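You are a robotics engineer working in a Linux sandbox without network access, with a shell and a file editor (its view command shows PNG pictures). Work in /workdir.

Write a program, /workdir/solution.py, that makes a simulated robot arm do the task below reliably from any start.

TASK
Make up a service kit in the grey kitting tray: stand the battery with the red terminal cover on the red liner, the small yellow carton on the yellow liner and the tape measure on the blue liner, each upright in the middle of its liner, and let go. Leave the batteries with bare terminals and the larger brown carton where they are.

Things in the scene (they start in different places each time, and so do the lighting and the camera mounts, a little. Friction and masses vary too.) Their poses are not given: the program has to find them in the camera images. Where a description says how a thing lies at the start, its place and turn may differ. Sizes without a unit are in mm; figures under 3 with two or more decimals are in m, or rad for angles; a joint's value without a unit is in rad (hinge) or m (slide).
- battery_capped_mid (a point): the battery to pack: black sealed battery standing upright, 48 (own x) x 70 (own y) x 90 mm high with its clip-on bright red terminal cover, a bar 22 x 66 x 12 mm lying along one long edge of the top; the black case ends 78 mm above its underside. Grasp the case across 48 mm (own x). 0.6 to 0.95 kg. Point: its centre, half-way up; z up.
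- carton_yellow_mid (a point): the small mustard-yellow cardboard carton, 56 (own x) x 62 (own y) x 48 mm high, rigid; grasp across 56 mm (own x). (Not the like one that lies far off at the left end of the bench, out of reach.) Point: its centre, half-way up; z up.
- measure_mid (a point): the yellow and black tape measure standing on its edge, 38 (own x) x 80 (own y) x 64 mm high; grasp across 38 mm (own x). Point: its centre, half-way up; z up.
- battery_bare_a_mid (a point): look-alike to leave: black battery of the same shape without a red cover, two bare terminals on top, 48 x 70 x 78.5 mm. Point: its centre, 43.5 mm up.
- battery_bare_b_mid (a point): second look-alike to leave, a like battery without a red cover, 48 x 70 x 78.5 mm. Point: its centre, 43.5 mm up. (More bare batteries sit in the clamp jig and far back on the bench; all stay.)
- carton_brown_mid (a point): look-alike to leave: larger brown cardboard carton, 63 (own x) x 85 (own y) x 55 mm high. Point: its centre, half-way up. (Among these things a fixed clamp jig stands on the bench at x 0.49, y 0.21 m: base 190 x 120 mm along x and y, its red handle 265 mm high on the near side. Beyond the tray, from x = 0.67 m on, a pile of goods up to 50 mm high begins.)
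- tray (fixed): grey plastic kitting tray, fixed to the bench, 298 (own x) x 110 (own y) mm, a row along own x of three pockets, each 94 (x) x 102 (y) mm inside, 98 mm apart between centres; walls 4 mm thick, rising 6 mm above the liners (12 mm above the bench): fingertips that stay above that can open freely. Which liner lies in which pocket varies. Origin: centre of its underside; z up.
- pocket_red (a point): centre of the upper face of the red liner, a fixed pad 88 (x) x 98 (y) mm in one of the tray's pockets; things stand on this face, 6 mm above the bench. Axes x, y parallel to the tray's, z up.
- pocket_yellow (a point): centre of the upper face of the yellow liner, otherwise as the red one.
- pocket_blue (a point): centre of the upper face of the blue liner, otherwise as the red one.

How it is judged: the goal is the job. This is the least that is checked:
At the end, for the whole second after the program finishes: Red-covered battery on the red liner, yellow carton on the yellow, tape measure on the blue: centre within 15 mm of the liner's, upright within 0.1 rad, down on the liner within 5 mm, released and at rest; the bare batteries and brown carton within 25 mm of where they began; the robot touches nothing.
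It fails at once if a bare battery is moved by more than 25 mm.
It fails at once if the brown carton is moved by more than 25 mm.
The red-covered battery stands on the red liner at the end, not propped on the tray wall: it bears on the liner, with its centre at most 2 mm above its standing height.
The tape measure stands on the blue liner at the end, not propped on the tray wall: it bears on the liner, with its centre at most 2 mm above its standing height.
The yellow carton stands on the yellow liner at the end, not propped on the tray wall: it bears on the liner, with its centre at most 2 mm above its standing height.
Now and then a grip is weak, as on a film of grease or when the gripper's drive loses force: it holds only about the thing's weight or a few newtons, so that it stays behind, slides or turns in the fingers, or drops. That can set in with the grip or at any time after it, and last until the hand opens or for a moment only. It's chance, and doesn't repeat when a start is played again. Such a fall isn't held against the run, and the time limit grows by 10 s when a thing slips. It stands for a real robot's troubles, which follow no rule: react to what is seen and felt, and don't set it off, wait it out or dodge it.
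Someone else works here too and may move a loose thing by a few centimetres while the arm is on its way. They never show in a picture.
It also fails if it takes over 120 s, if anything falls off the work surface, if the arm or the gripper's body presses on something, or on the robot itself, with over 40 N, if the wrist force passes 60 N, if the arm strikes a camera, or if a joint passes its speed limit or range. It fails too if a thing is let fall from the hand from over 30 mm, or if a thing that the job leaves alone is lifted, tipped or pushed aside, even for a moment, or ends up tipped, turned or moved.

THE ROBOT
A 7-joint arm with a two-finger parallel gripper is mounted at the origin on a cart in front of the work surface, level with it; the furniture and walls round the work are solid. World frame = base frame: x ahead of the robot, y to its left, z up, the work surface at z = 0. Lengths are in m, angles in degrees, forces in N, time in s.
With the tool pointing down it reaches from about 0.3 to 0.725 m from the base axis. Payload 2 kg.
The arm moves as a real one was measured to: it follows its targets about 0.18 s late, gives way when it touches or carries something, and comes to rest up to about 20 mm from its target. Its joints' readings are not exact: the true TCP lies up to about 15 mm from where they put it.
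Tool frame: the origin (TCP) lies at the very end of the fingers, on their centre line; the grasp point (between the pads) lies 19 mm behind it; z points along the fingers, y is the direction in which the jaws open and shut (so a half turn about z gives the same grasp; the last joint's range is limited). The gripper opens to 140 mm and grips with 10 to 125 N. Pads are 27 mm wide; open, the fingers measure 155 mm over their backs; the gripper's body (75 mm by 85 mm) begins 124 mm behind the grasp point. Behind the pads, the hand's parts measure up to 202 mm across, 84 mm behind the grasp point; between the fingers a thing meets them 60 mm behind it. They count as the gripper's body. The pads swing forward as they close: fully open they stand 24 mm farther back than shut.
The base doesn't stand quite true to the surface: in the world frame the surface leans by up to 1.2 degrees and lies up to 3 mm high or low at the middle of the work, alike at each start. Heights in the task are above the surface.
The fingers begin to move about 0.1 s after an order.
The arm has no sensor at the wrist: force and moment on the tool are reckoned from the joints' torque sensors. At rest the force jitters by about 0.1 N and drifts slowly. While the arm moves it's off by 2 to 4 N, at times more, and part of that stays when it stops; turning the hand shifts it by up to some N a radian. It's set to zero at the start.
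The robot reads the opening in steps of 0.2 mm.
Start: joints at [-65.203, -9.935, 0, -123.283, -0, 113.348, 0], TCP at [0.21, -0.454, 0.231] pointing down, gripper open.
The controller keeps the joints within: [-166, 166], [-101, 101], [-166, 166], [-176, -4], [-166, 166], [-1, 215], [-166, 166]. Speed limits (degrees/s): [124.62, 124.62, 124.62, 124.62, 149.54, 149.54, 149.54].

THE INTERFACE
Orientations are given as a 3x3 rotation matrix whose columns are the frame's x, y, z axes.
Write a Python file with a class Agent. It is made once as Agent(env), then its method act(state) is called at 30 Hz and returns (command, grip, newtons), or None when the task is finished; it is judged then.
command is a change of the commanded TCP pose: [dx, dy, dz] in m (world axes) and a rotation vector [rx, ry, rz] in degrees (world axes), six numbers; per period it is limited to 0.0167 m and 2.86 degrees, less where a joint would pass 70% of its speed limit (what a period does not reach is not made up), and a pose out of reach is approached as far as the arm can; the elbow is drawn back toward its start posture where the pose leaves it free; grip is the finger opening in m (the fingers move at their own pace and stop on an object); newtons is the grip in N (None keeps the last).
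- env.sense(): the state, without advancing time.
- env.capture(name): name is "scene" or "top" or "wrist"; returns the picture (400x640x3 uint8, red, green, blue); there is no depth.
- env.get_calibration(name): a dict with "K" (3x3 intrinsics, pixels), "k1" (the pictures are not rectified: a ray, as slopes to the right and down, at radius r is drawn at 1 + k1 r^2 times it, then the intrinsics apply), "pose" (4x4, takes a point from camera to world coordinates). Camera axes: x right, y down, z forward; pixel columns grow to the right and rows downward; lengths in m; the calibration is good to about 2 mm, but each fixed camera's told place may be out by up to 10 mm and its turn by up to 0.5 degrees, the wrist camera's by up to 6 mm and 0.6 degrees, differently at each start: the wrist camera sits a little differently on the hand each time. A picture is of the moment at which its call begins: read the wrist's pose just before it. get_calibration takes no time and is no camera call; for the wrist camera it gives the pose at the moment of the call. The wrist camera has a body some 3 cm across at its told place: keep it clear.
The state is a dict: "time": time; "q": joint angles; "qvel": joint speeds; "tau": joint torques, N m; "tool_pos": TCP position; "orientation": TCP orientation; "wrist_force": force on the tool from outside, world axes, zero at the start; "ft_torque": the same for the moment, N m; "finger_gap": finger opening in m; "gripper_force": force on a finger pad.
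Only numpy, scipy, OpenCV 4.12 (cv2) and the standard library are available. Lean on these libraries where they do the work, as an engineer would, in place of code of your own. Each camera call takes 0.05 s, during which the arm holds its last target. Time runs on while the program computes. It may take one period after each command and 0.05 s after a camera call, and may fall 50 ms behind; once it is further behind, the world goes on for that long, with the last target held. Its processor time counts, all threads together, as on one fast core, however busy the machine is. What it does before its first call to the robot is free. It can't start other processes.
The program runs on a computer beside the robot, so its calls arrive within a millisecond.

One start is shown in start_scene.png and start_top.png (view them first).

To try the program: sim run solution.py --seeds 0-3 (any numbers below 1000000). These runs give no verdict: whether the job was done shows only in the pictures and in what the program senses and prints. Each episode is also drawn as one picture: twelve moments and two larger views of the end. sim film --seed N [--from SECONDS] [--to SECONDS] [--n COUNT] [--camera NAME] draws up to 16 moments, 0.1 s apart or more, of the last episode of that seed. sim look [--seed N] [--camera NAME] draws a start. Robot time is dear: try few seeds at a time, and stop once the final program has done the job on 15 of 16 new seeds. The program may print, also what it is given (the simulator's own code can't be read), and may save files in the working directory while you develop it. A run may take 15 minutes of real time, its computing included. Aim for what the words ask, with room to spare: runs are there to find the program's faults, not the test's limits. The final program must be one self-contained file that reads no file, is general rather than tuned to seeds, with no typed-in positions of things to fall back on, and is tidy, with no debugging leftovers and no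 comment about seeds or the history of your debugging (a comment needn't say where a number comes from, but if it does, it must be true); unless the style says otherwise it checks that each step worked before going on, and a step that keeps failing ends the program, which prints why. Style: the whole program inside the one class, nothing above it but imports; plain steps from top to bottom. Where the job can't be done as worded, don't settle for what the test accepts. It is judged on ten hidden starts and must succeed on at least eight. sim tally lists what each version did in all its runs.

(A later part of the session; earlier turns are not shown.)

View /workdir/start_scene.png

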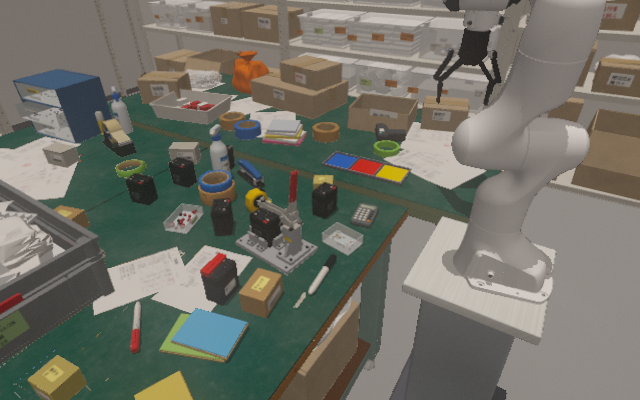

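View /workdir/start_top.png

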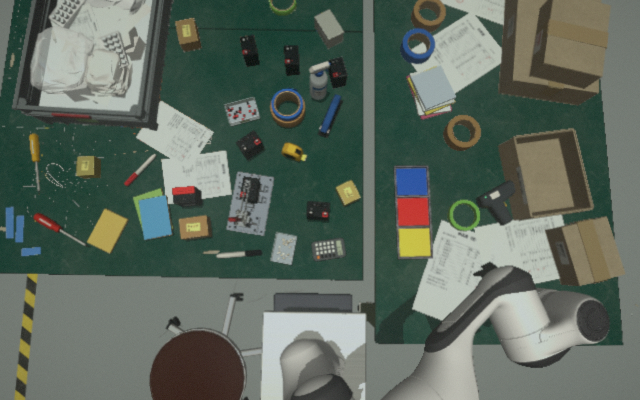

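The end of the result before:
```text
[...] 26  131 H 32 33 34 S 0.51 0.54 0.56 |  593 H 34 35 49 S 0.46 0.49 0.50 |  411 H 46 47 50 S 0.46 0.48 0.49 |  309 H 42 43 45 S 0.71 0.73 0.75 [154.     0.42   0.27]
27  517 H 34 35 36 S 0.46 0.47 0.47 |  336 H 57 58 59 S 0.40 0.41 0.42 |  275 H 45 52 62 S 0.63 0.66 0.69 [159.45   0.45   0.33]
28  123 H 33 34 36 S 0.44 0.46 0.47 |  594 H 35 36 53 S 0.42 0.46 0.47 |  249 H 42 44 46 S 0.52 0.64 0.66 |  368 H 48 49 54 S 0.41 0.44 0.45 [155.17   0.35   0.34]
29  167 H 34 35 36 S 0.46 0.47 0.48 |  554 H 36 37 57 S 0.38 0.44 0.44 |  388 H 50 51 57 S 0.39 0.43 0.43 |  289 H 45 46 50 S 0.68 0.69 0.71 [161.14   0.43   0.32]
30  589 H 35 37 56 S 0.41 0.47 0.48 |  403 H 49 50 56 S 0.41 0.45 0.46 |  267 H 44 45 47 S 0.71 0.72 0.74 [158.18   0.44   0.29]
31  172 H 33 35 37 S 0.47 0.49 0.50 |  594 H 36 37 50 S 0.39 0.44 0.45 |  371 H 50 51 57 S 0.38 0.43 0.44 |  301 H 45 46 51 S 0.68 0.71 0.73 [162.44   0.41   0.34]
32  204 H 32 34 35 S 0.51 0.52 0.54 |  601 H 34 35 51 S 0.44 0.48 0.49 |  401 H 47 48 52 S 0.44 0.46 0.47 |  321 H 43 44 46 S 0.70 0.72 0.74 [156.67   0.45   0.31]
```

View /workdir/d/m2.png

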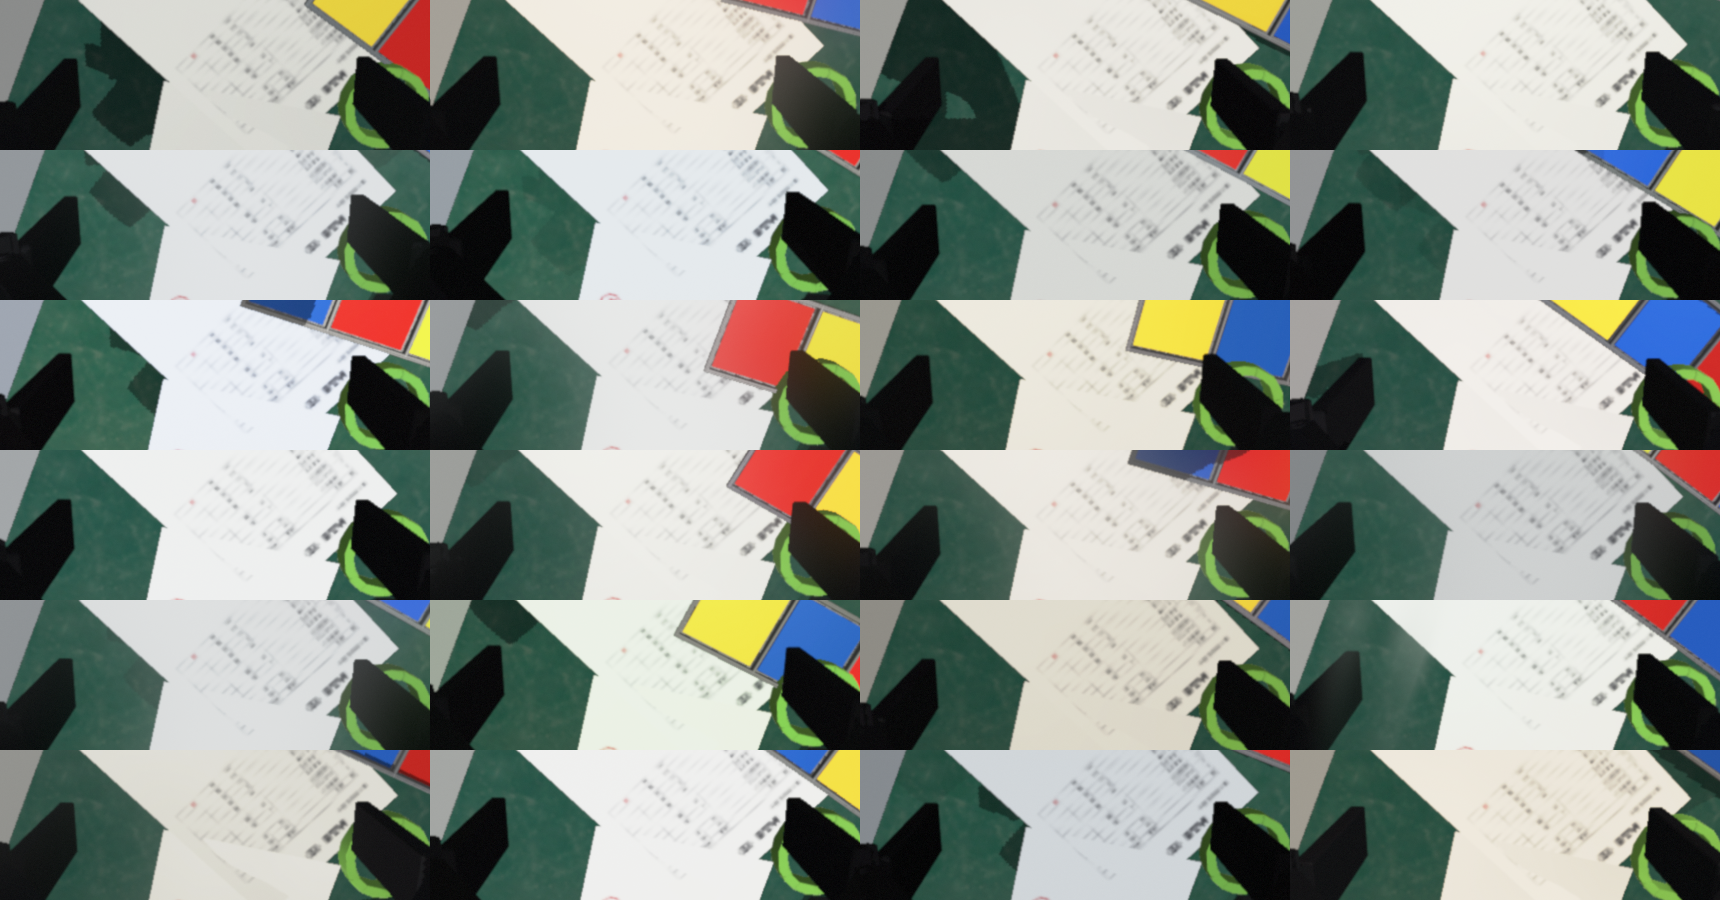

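```bash
cd /workdir; cat > vis.py <<'E'
import itertools
from types import SimpleNamespace
import cv2
import numpy as np
from scipy import ndimage
from scipy.optimize import least_squares
from scipy.spatial.transform import Rotation
class V:
    @staticmethod
    def box(xs, ys, zs):
        return np.array(list(itertools.product(xs, ys, zs)), float) / 1000
    @staticmethod
    def pose(position=(0, 0, 0), degrees=(0, 0, 0)):
        T = np.eye(4)
        T[:3, :3] = Rotation.from_rotvec(degrees, degrees=True).as_matrix()
        T[:3, 3] = position
        return T
    @staticmethod
    def apply(T, points):
        return points @ T[:3, :3].T + T[:3, 3]
    def project(self, view, points):
        p = (points - view.pose[:3, 3]) @ view.pose[:3, :3]
        slope = p[..., :2] / p[..., 2:]
        r2 = np.minimum((slope ** 2).sum(-1, keepdims=True), 2.0)
        return slope * (1 + view.k1 * r2) * np.diag(view.K)[:2] + view.K[:2, 2]
    def unproject(self, view, pixel, z):
        slope = cv2.undistortPoints(np.array([[pixel]], float), view.K, np.array([view.k1, 0, 0, 0]))[0, 0]
        ray = view.pose[:3, :3] @ np.append(slope, 1)
        return view.pose[:3, 3] + ray * (z - view.pose[2, 3]) / ray[2]
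    @staticmethod
    def sample(image, pixels):
        uv = pixels.astype(np.float32)
        return cv2.remap(image, uv[..., 0], uv[..., 1], cv2.INTER_LINEAR)
    def make_view(self, image, cal):
        rgb = image.astype(np.float32)
        soft = cv2.GaussianBlur(rgb, (0, 0), 0.6)
        hue, sat, val = cv2.split(cv2.cvtColor(soft, cv2.COLOR_RGB2HSV))
        yellow = (hue > 39) & (hue < 72) & (sat > 0.25) & (val > 35)
        masks = dict(
            red=((hue < 14) | (hue > 345)) & (sat > 0.42) & (val > 55),
            blue=(hue > 208) & (hue < 240) & (sat > 0.4) & (val > 50),
            brown=(hue > 22) & (hue <= 39) & (sat > 0.3) & (val > 35),
            yellow=yellow, mustard=yellow & (sat < 0.56), gold=yellow & (sat > 0.5),
            black=(val < 80) & (soft[..., 1] - soft[..., 0] < 3 + 0.14 * val) & (sat * val < 8+0.2*val))
        colour = {k: m.astype(np.float32) for k, m in masks.items()}
        colour['shade'] = -np.log(val + 10)
        return SimpleNamespace(rgb=rgb, colour=colour, sat=sat, K=cal['K'], k1=cal['k1'], pose=cal['pose'], clear=np.ones(val.shape, np.float32))
    def outline(self, view, parts, T):
        found, clear = [], view.clear.copy()
        for corners, colour in parts:
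            uv = self.project(view, self.apply(T, corners))
            hull = cv2.convexHull(uv.astype(np.float32), returnPoints=False)[:, 0]
            points, normals = [], []
            for a, b in zip(hull, np.roll(hull, -1)):
                d = uv[b] - uv[a]
                length = np.linalg.norm(d) + 1e-9
                n = int(length / 3) + 1
                points.append(corners[a] + np.outer((np.arange(n) + 0.5) / n, corners[b] - corners[a]))
                normals.append(np.tile([d[1] / length, -d[0] / length], (n, 1)))
            points, normals = np.vstack(points), np.vstack(normals)
            pixels = self.project(view, self.apply(T, points))
            keep = self.sample(clear, pixels[None])[0] > 0.99
            if colour and keep.any():
                found.append((points[keep], pixels[keep], normals[keep], view.colour[colour]))
            cv2.fillConvexPoly(clear, np.round(uv[hull]).astype(np.int32), 0)
        return found
    def fit(self, view, parts, T, sigma, reaches=(8, 4, 2.5, 2.5)):
        start, x, sigma = T, np.zeros(6), np.array(sigma, float)
        def moved(x):
            M = self.pose(start[:3, 3] + x[:3] * sigma[:3] / 1000, x[3:] * sigma[3:])
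            M[:3, :3] = M[:3, :3] @ start[:3, :3]
            return M
        for reach in reaches:
            s = np.arange(-reach, reach + 0.1, 0.5)
            rows = []
            for points, pixels, normals, colour in self.outline(view, parts, T):
                n = normals[:, None]
                line = pixels[:, None] + s[:, None] * n
                step = self.sample(colour, line - 1.5 * n) - self.sample(colour, line + 1.5 * n)
                edge = np.linalg.norm(self.sample(view.rgb, line - 0.7 * n) - self.sample(view.rgb, line + 0.7 * n), axis=-1)
                best = np.argmax(np.minimum(step,.8) * edge * np.exp(-0.5 * (s / reach) ** 2), axis=1)
                i = np.arange(len(best))
                rows.append(np.c_[points, normals, line[i, best], step[i, best]])
            if not rows: return T, 0
            rows = np.vstack(rows)
            good = rows[rows[:, 7] > 0.3]
            def misfit(x):
                return ((self.project(view, self.apply(moved(x), good[:, :3])) - good[:, 5:7]) * good[:, 3:5]).sum(1)
            x = least_squares(lambda x: np.r_[misfit(x), 2 * x], x, loss='soft_l1', f_scale=reach / 5, max_nfev=8).x
            T = moved(x)
        self.good=good
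        return T, np.sum(np.abs(misfit(x)) < 1.2) / len(rows)
    def draw(self,view,parts,T,k=4,half=70,c=None):
        c=self.project(view,T[:3,3]) if c is None else c
        M=np.array([[k,0,-k*(c[0]-half)],[0,k,-k*(c[1]-half)]],float)
        o=cv2.warpAffine(view.rgb.astype('u1')[...,::-1].copy(),M,(2*half*k,2*half*k),flags=cv2.INTER_CUBIC)
        for C,_ in parts:
            uv=self.project(view,self.apply(T,C))@M[:,:2].T+M[:,2]
            cv2.polylines(o,[cv2.convexHull(np.round(uv).astype('i4'))],True,(255,0,255),1)
        return o
E
cat > an3.py <<'E'
from vis import *
import pickle
np.set_printoptions(precision=4,suppress=True,linewidth=150)
v=V();D,L=pickle.load(open('d/p1.pkl','rb'))
W=[d for d in D if d['name']=='wrist']
for d in W:
    d['v']=v.make_view(d['img'],d['cal']);H=np.eye(4);H[:3,:3]=d['st']['orientation'];H[:3,3]=d['st']['tool_pos'];d['H']=H
tray=[(v.box((x-44,x+44),(-49,49),(0,)),c) for x,c in((-98,'red'),(0,'yellow'),(98,'blue'))]
obs=[];O=[]
for i in (1,2,3,4,13,14):
    w=W[i]['v'];m=w.colour['yellow'].astype('u1');n,l,s,c=cv2.connectedComponentsWithStats(m);k=1+np.argmax(s[1:,4])
    T=v.pose(v.unproject(w,c[k],0.006),(0,0,0))
    T,q=v.fit(w,tray,T,(20,20,20,2,2,10),(14,10,6,4,2.5,2.5))
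    print(i,T[:3,3],Rotation.from_matrix(T[:3,:3]).as_rotvec(degrees=True),q);obs.append((W[i],v.good.copy()))
C0=np.linalg.inv(W[0]['H'])@W[0]['v'].pose
def f(x):
    C=C0.copy();C[:3,3]+=x[:3]/1e3;C[:3,:3]=v.pose(degrees=x[3:6])[:3,:3]@C[:3,:3];Tt=v.pose(T[:3,3]+x[6:9]/1e3,x[9:]);r=[]
    for d,g in obs[:4]:
        w=SimpleNamespace(**vars(d['v']));w.pose=d['H']@C
        r.append(((v.project(w,v.apply(Tt,g[:,:3]))-g[:,5:7])*g[:,3:5]).sum(1))
    f.C=C
    return np.r_[np.concatenate(r),x[2]]
r=least_squares(f,np.zeros(12),loss='soft_l1');print(r.x,np.std(r.fun));f(r.x)
w=SimpleNamespace(**vars(W[14]['v']));w.pose=f.C
def bp(uv,x):
    p=v.unproject(w,uv,0);c=w.pose[:3,3];return (c+(p-c)*(x-c[0])/(p[0]-c[0]))*1e3
for uv in[(208,239),(195,239),(486,240),(499,240)]:print(uv,v.unproject(w,uv,-.024)*1e3)
for uv in[(210,278),(481,279)]:print(uv,v.unproject(w,uv,-.024)*1e3)
for uv in[(332,226),(356,226)]:print(uv,v.unproject(w,uv,0)*1e3)
# side profiles: the picture mapped on to the plane of the fingers' near faces
y,z=np.meshgrid(np.arange(110,-110,-.5),np.arange(-150,10,.5))
for i in (14,16,18,20):
    P=np.stack([0*y-13.5,y,z],-1)/1e3;o=v.sample(W[i]['img'][...,::-1].copy(),v.project(w,P));o=(255*(o/255)**.45).astype('u1')
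    o[20::40]=(0,255,255);o[:,20::40]=(0,255,255);O.append(o)
cv2.imwrite('d/m.png',cv2.resize(np.vstack([np.hstack(O[:2]),np.hstack(O[2:])]),None,fx=1.6,fy=1.6))
E
python3 an3.py
```

View /workdir/d/m.png

```text
1 [ 0.4025 -0.3435  0.0065] [-0.4255  0.5236 -0.6955] 1.0
2 [ 0.4056 -0.3403  0.0058] [-0.0742  0.2332 -0.3378] 0.997624703087886
3 [ 0.4021 -0.3475  0.0057] [-0.6481 -0.0068 -0.423 ] 0.9251101321585903
4 [ 0.4014 -0.336   0.006 ] [-0.5668  0.4495 -0.2823] 0.9915433403805497
13 [ 0.4086 -0.3467  0.0099] [-0.5305 -0.3205 -1.3313] 1.0
14 [ 0.4036 -0.3425  0.0052] [-0.1619  0.2465 -0.6942] 1.0
[ -6.9051  32.5887  -1.0072   0.8238   1.734  -18.2841  12.7575  -8.8797   4.1824  -1.3027  -1.1174  17.7726] 0.6387971197272888
(208, 239) [  7.5453  73.7704 -24.    ]
(195, 239) [  9.6459  80.1394 -24.    ]
(486, 240) [-36.2302 -62.6439 -24.    ]
(499, 240) [-38.3365 -69.22   -24.    ]
(210, 278) [ 28.4577  67.5227 -24.    ]
(481, 279) [-15.1437 -69.2249 -24.    ]
(332, 226) [-11.3728  12.5412   0.    ]
(356, 226) [-15.5941  -0.4135   0.    ]
```

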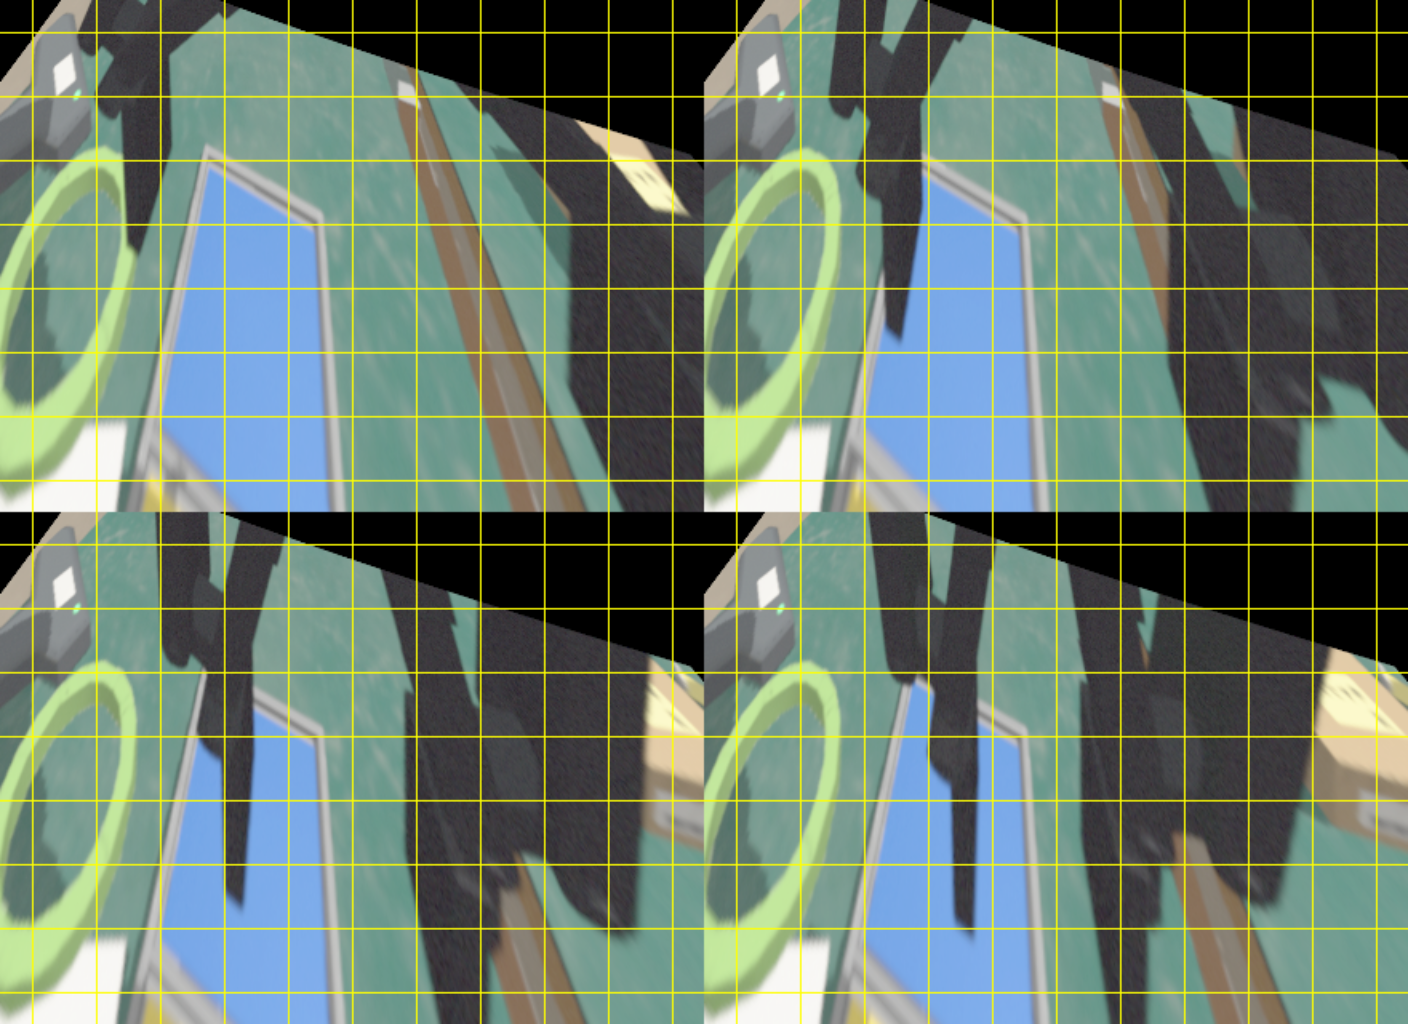

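```bash
cd /workdir; sed -i 's/np.concatenate(r),x\[2\]\]/np.concatenate(r),x[2],x[5]*100]/' an3.py; python3 an3.py | tail -9
```

View /workdir/d/m.png

```text
[-14.3177   7.5166 -50.9177   0.9859   1.5652  -0.0009  -3.2655  -0.4108  53.7681  -1.2834  -0.5665  -0.5344] 1.4272666501564049
(208, 239) [  2.6692  87.1361 -24.    ]
(195, 239) [  2.6418  95.4576 -24.    ]
(486, 240) [  4.7003 -91.6678 -24.    ]
(499, 240) [   4.8035 -100.3363  -24.    ]
(210, 278) [ 29.7438  87.8759 -24.    ]
(481, 279) [ 32.2631 -91.1556 -24.    ]
(332, 226) [2.3338 7.3846 0.    ]
(356, 226) [ 2.4437 -9.2585  0.    ]
```

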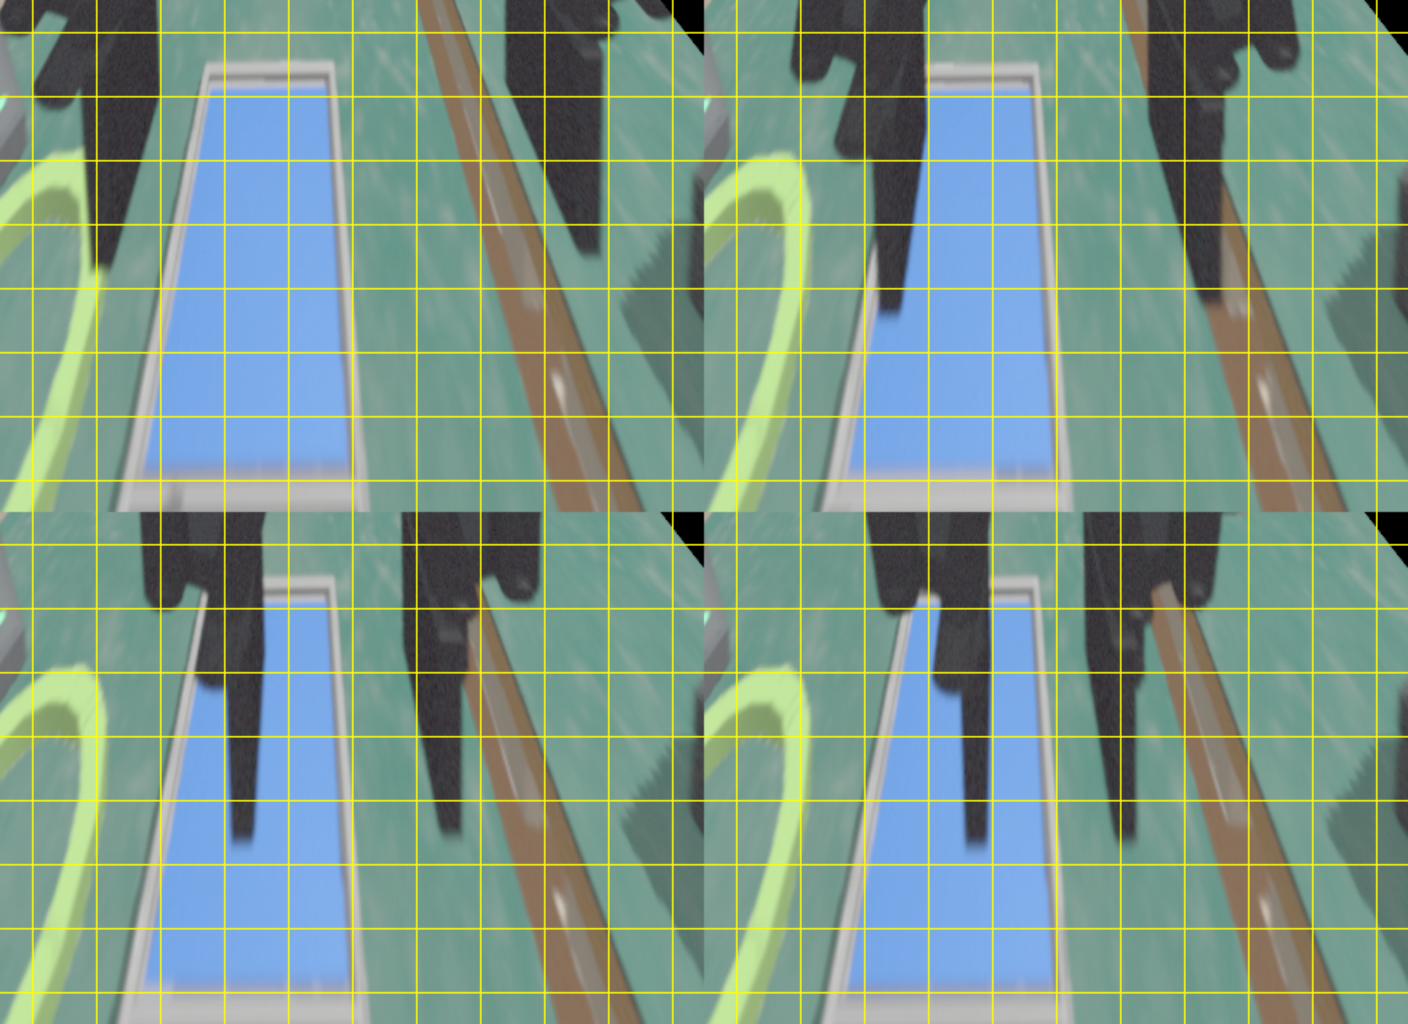

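```bash
cd /workdir; cat > an4.py <<'E'
from vis import *
import pickle
np.set_printoptions(precision=1,suppress=True,linewidth=150)
v=V();D,L=pickle.load(open('d/p1.pkl','rb'))
W=[d for d in D if d['name']=='wrist'];d=W[0]
H=np.eye(4);H[:3,:3]=d['st']['orientation'];H[:3,3]=d['st']['tool_pos'];cal=dict(d['cal']);cal['pose']=np.linalg.inv(H)@cal['pose']
pads=[(np.vstack([v.box((-11,11),(s*70,s*76.5),(-24,)),v.box((-11,11),(s*70,s*78),(-64,))]),'shade') for s in(1,-1)]
X=[];O=[];R=[]
for i in range(33,57):
    w=v.make_view(cv2.imread(f'pics/look_{i}.png')[...,::-1],cal)
    w.clear[292:]=0
    ol=v.outline(w,pads,np.eye(4));px=np.vstack([o[1] for o in ol]);n=np.vstack([o[2] for o in ol])
    sh=np.mgrid[-22:23,-22:23].reshape(2,-1).T[:,None]
    sc=np.clip(v.sample(w.colour['shade'],px+sh-2*n)-v.sample(w.colour['shade'],px+sh+2*n),-.5,.5).sum(1);b=sh[sc.argmax(),0]
    T=v.pose(cal['pose'][:3,:2]@b*.21/417)
    T,q=v.fit(w,pads,T,(6,6,6,.01,.01,1),(4,2.5,2.5))
    X.append(np.r_[T[:3,3]*1e3,Rotation.from_matrix(T[:3,:3]).as_rotvec(degrees=True)[2]]);print(b,X[-1],round(q,2))
    if i%4==2: O.append(np.vstack([v.draw(w,pads,T,4,45,(190,265)),v.draw(w,pads,T,4,45,(495,265))]))
print(np.mean(X,0),np.std(X,0));cv2.imwrite('d/m.png',np.hstack(O))
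w=v.make_view(W[14]['img'],cal);w.clear[292:]=0
T,q=v.fit(w,pads,np.eye(4),(6,6,6,.01,.01,1),(14,10,6,4,2.5,2.5));print(T[:3,3]*1e3,q)
w.pose=np.linalg.inv(T)@w.pose;O=[]
y,z=np.meshgrid(np.arange(110,-110,-.5),np.arange(-150,10,.5))
for i in (14,16,18,20):
    P=np.stack([0*y-11,y,z],-1)/1e3;o=v.sample(W[i]['img'][...,::-1].copy(),v.project(w,P));o=(255*(o/255)**.45).astype('u1')
    o[20::40]=(0,255,255);o[:,20::40]=(0,255,255);O.append(o)
cv2.imwrite('d/m2.png',cv2.resize(np.vstack([np.hstack(O[:2]),np.hstack(O[2:])]),None,fx=1.6,fy=1.6))
E
python3 an4.py
```

View /workdir/d/m.png

View /workdir/d/m2.png

```text
[4 8] [ 2.6 -1.5 -2.1 -0.4] 0.76
[-7  5] [ 1.7  3.9 -1.4 -0.2] 0.67
[ 2 10] [ 3.7 -1.4  0.4  0.4] 0.71
[0 1] [-0.7 -0.1 -3.1 -0.1] 0.69
[ 0 -5] [-1.8 -0.2  4.1 -0.3] 0.6
[ 3 -9] [-4.7 -1.7  1.7  0.3] 0.53
[3 2] [-0.1 -1.9 -4.9 -0.2] 0.72
[-2  2] [-0.1  1.2 -2.  -0.3] 0.69
[-3  4] [ 1.   1.4 -1.9  0.5] 0.73
[ 6 -1] [-0.9 -2.9 -1.9  0. ] 0.62
[-7  7] [ 2.7  3.9  2.4 -0.2] 0.69
[ 5 10] [ 4.1 -2.6  1.3  0.3] 0.76
[-2 -2] [-2.3  0.6 -4.3  0. ] 0.66
[8 0] [-0.7 -3.7 -3.   0.2] 0.67
[3 5] [ 1.8 -1.3 -1.2 -0.1] 0.72
[-13  -1] [-1.   5.5 -4.3 -0. ] 0.67
[-1  8] [ 2.7  0.6 -3.3  0.2] 0.71
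[-2 -6] [-3.9  0.4 -4.4  0.5] 0.63
[2 9] [ 3.  -1.1 -4.5  0.3] 0.79
[-7  2] [ 0.6  2.9 -0.2  0.5] 0.64
[1 1] [-0.5 -0.2 -2.8 -0.2] 0.69
[ 2 -3] [-2.5 -1.  -2.3  0.1] 0.65
[3 4] [ 1.2 -1.2  1.5 -0.2] 0.69
[1 6] [ 1.1 -1.2 -5.5  0.3] 0.75
[ 0.3 -0.1 -1.7  0.1] [2.3 2.2 2.5 0.3]
[ 3.8 -1.4  0.5] 0.7653061224489796
```

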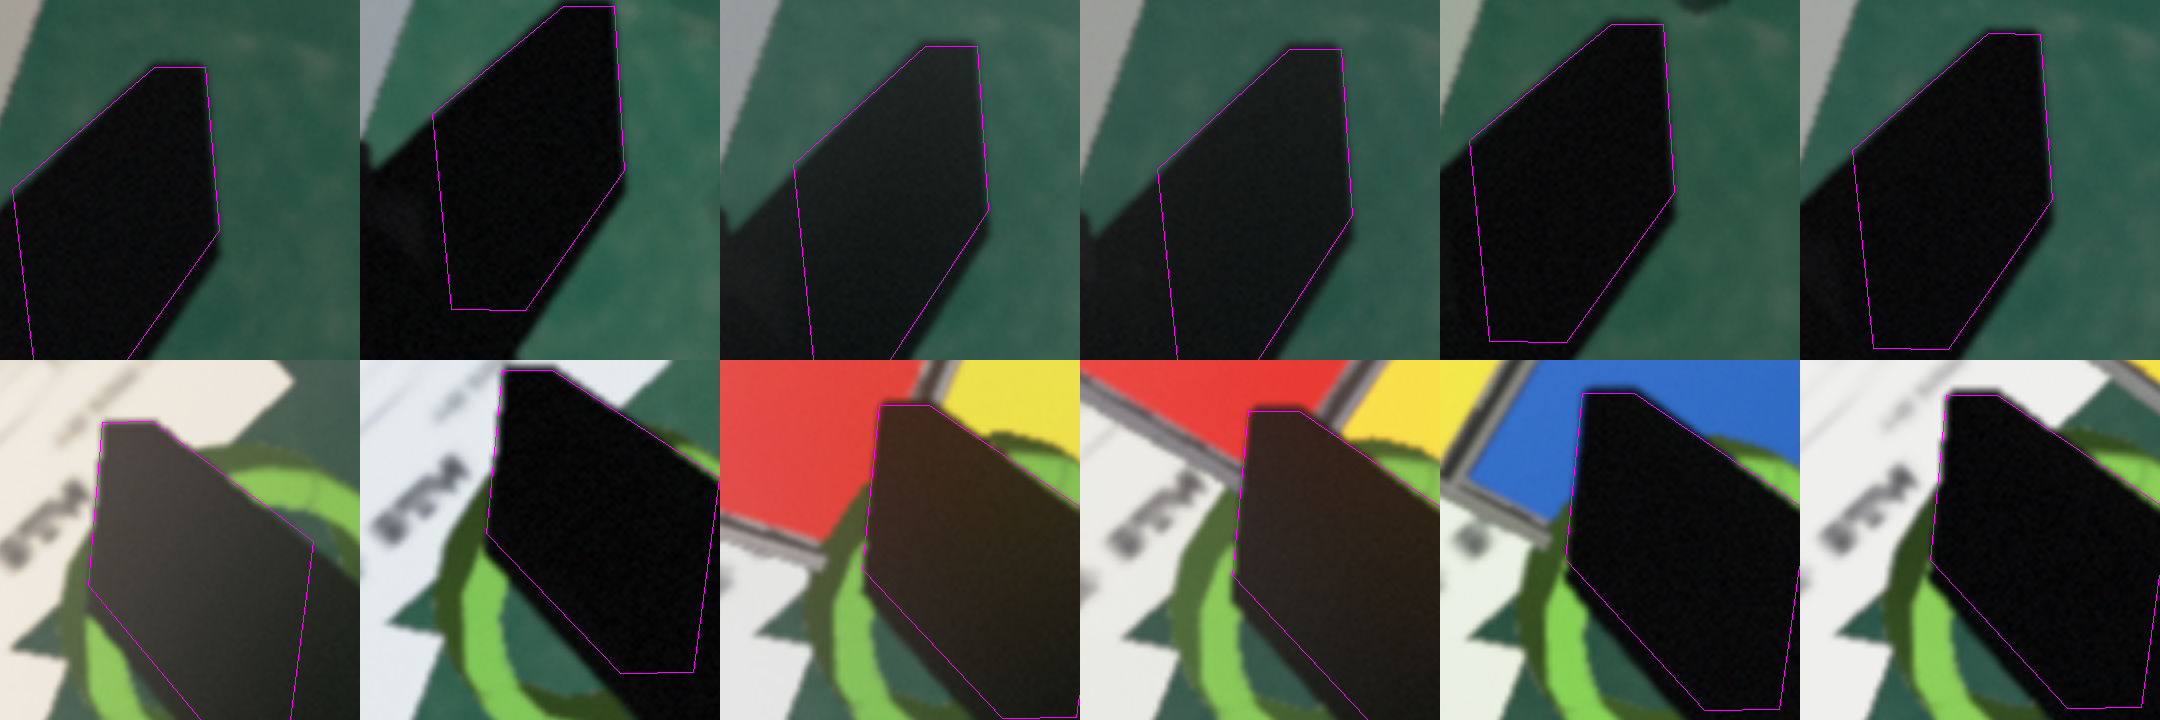

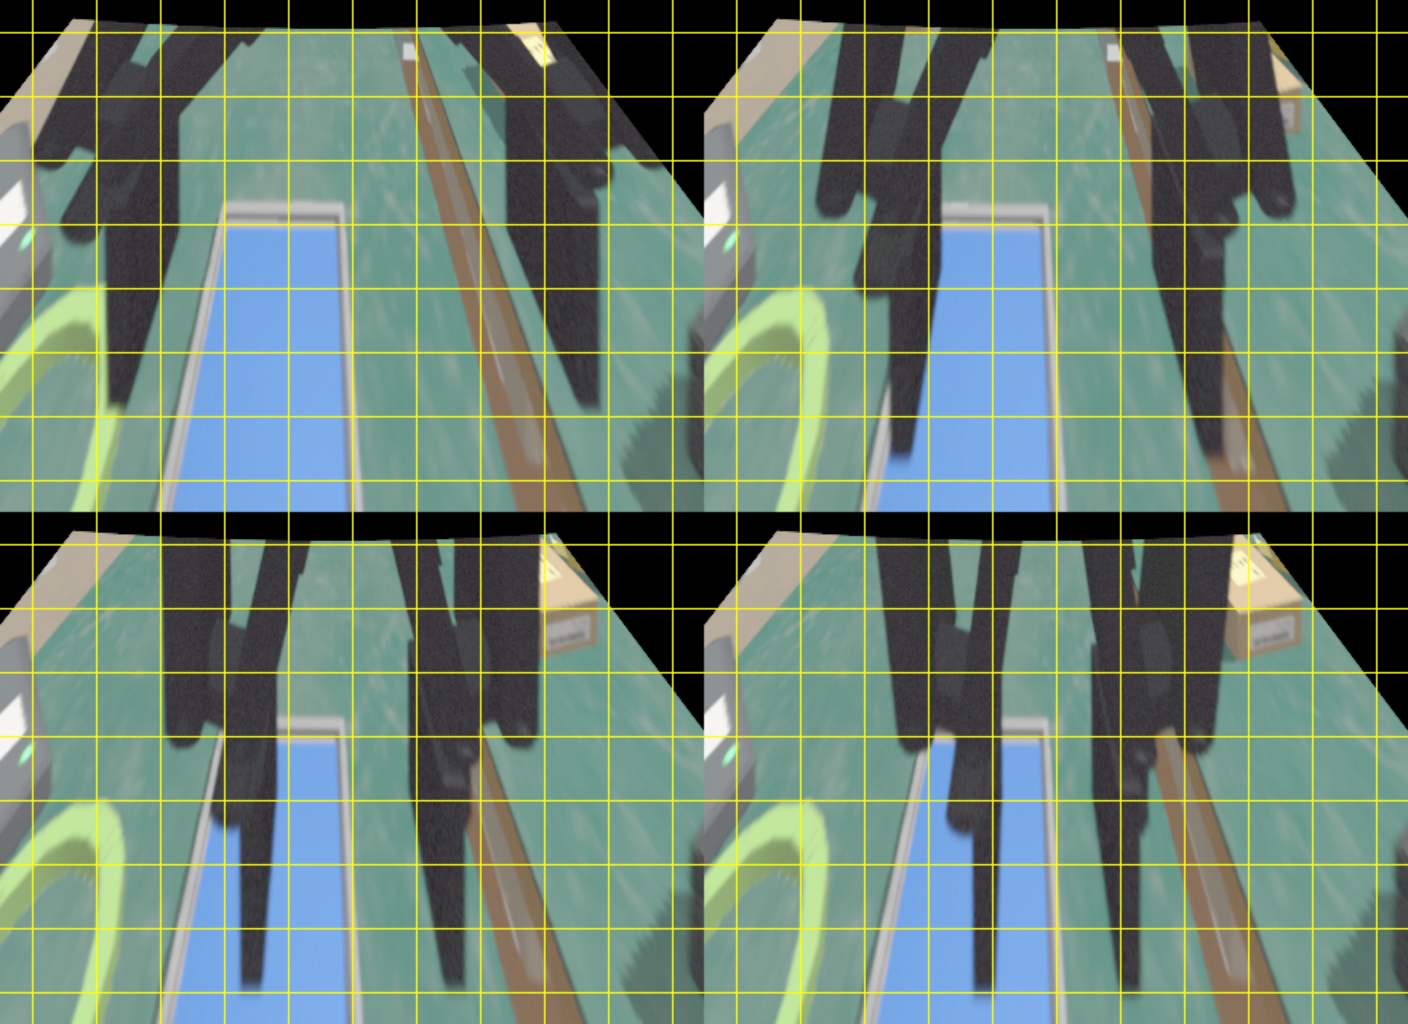

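```bash
cd /workdir; cat > an5.py <<'E'
from vis import *
import pickle
np.set_printoptions(precision=1,suppress=True,linewidth=150)
v=V();D,L=pickle.load(open('d/p1.pkl','rb'))
W=[d for d in D if d['name']=='wrist']
def view(i):
    d=W[i];H=np.eye(4);H[:3,:3]=d['st']['orientation'];H[:3,3]=d['st']['tool_pos'];cal=dict(d['cal']);cal['pose']=H@v.pose((-.0038,.0014,-.0005))@np.linalg.inv(H)@cal['pose']
    return v.make_view(d['img'],cal)
def prism(w,prof): return np.array([(s*w,y,z) for s in(-1,1) for y,z in prof])/1e3
body=np.vstack([prism(11,[(-33,0),(33,0),(33,45),(17,64),(-19,64),(-33,48)]),prism(17,[(-29,0),(29,0),(29,43),(15,58),(-16,58),(-29,46)])])
M=[(v.box((-7,7),(21,35),(46,62)),'black'),(body,'gold'),(v.box((-10,10),(33,47),(2,4)),'yellow')]
B=[(v.box((2,24),(-33,33),(78,90)),'red'),(v.box((-24,24),(-35,35),(0,78)),'black')]
C=[(v.box((-28,28),(-31,31),(0,48)),'yellow')]
O=[]
for i,uv,P,z,yaw in[(5,(460,365),M,.03,205),(6,(425,270),M,.03,205),(7,(295,232),M,.03,205),(8,(165,238),M,.03,205),(12,(240,290),M,.03,205),(13,(428,290),M,.03,205),(10,(332,170),B,.08,-30),(11,(303,176),B,.05,-30),(12,(463,102),B,.05,-30),(9,(350,228),C,.03,0),(8,(552,118),C,.03,0),(11,(350,280),C,.03,0)]:
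    w=view(i);p=v.unproject(w,uv,z);p[2]=0
    T,q=max((v.fit(w,P,v.pose(p,(0,0,yaw+d)),(15,15,10,.01,.01,20),(12,8,4,2.5,2.5)) for d in(-15,0,15)),key=lambda a:a[1])
    print(i,T[:3,3]*1e3,Rotation.from_matrix(T[:3,:3]).as_rotvec(degrees=True)[2].round(1),round(q,2));O.append(v.draw(w,P,T,3,75))
cv2.imwrite('d/m.png',np.vstack([np.hstack(O[i:i+4]) for i in(0,4,8)]))
E
python3 an5.py
```

View /workdir/d/m.png

```text
5 [677.3  90.3  -6.1] -146.1 0.58
6 [676.6  88.5  -6.5] -146.9 0.63
7 [677.1  85.7  -3.5] -148.1 0.56
8 [680.5  80.9  -4.3] -148.2 0.64
12 [689.3  76.8 -12.1] -148.6 0.66
13 [677.1  81.5  -8.9] -147.4 0.68
10 [427.6 362.1   7.3] -31.4 0.83
11 [436.7 355.3   0.3] -32.1 0.71
12 [431.9 357.   -6.7] -31.6 0.8
9 [595.2 418.9 -27.3] -2.1 0.72
8 [572.  392.   33.1] -1.9 0.61
11 [589.6 413.4  -0.4] 0.8 0.28
```

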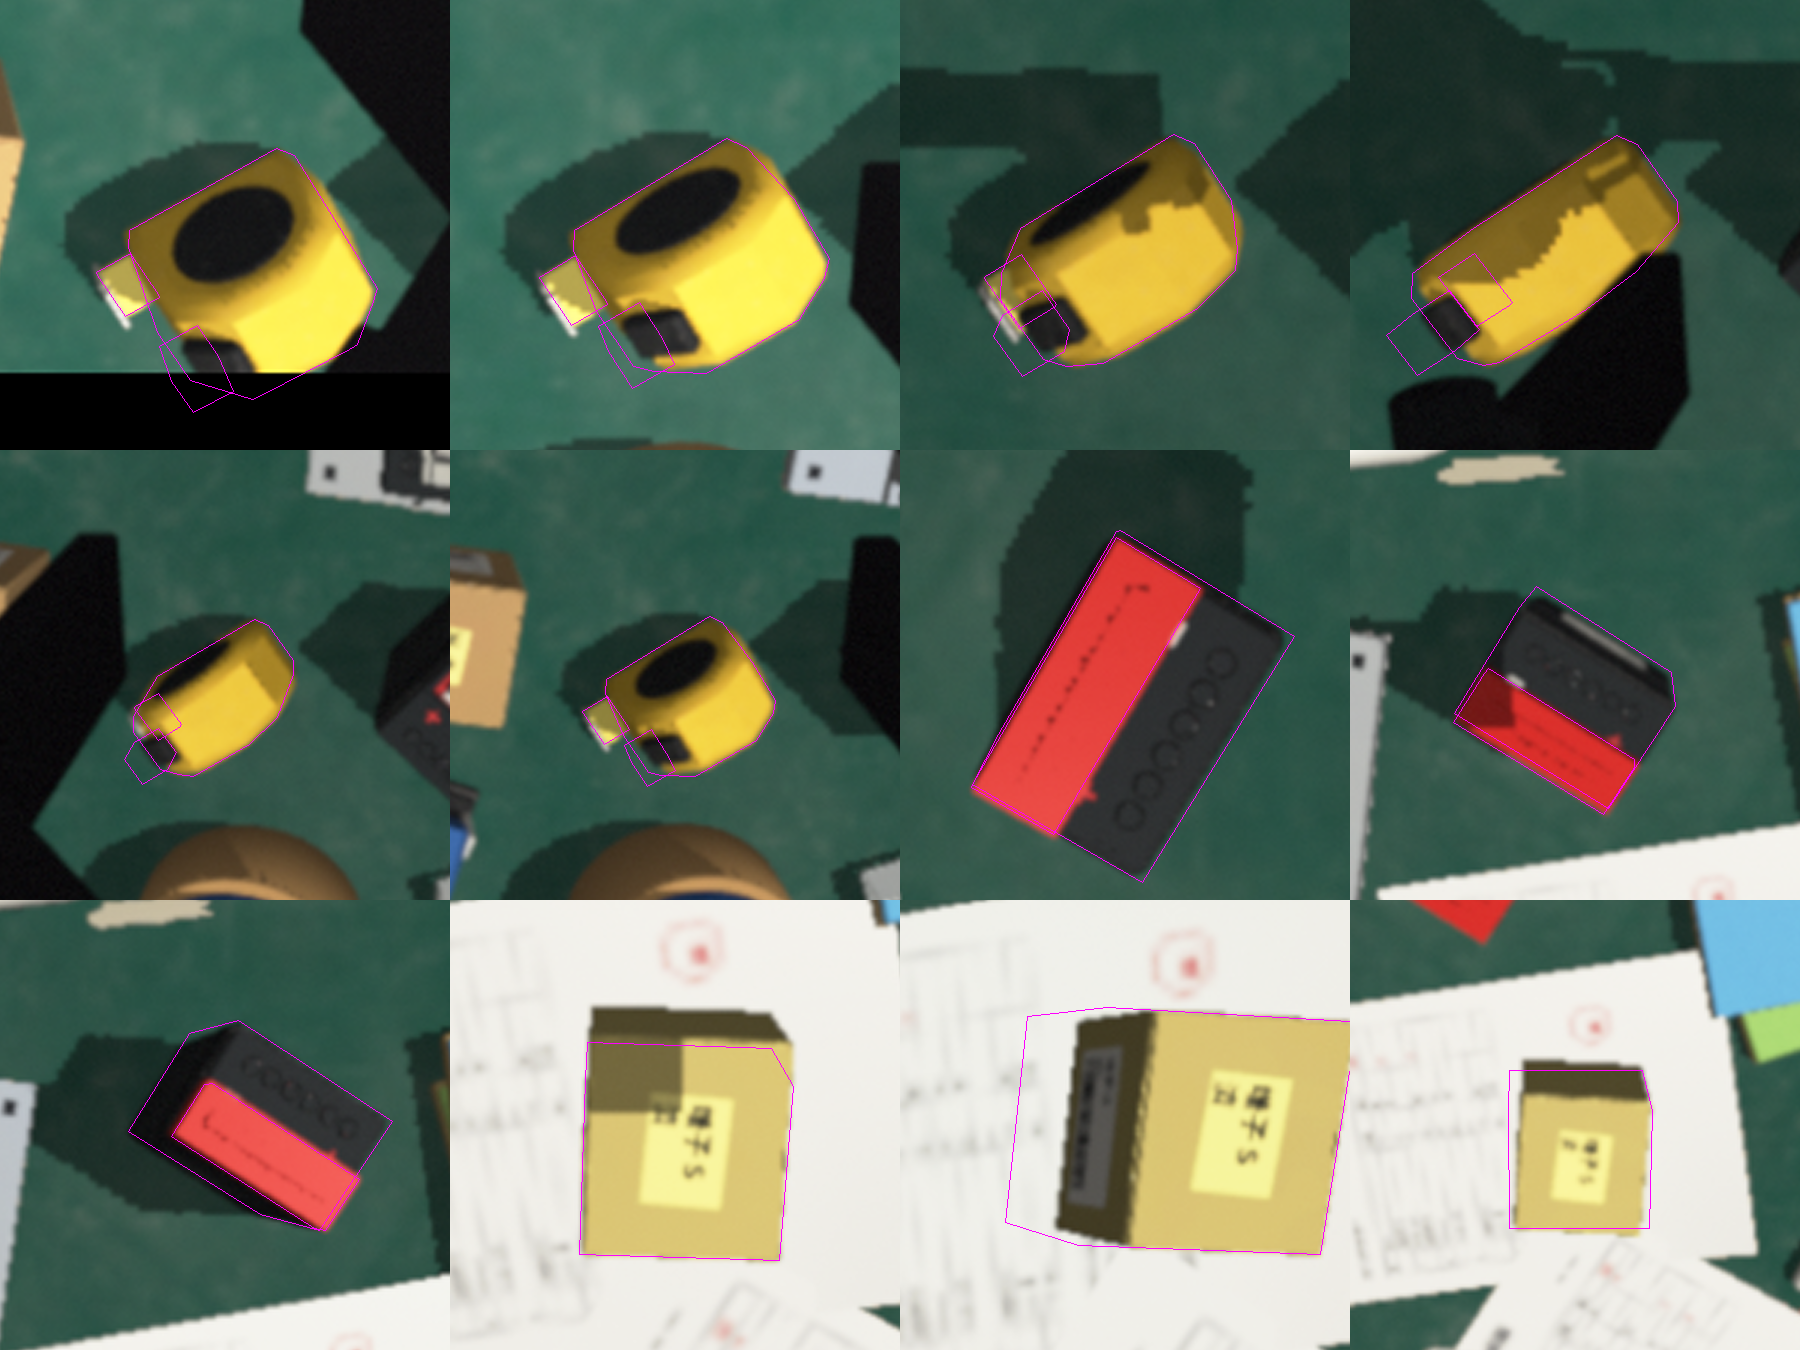

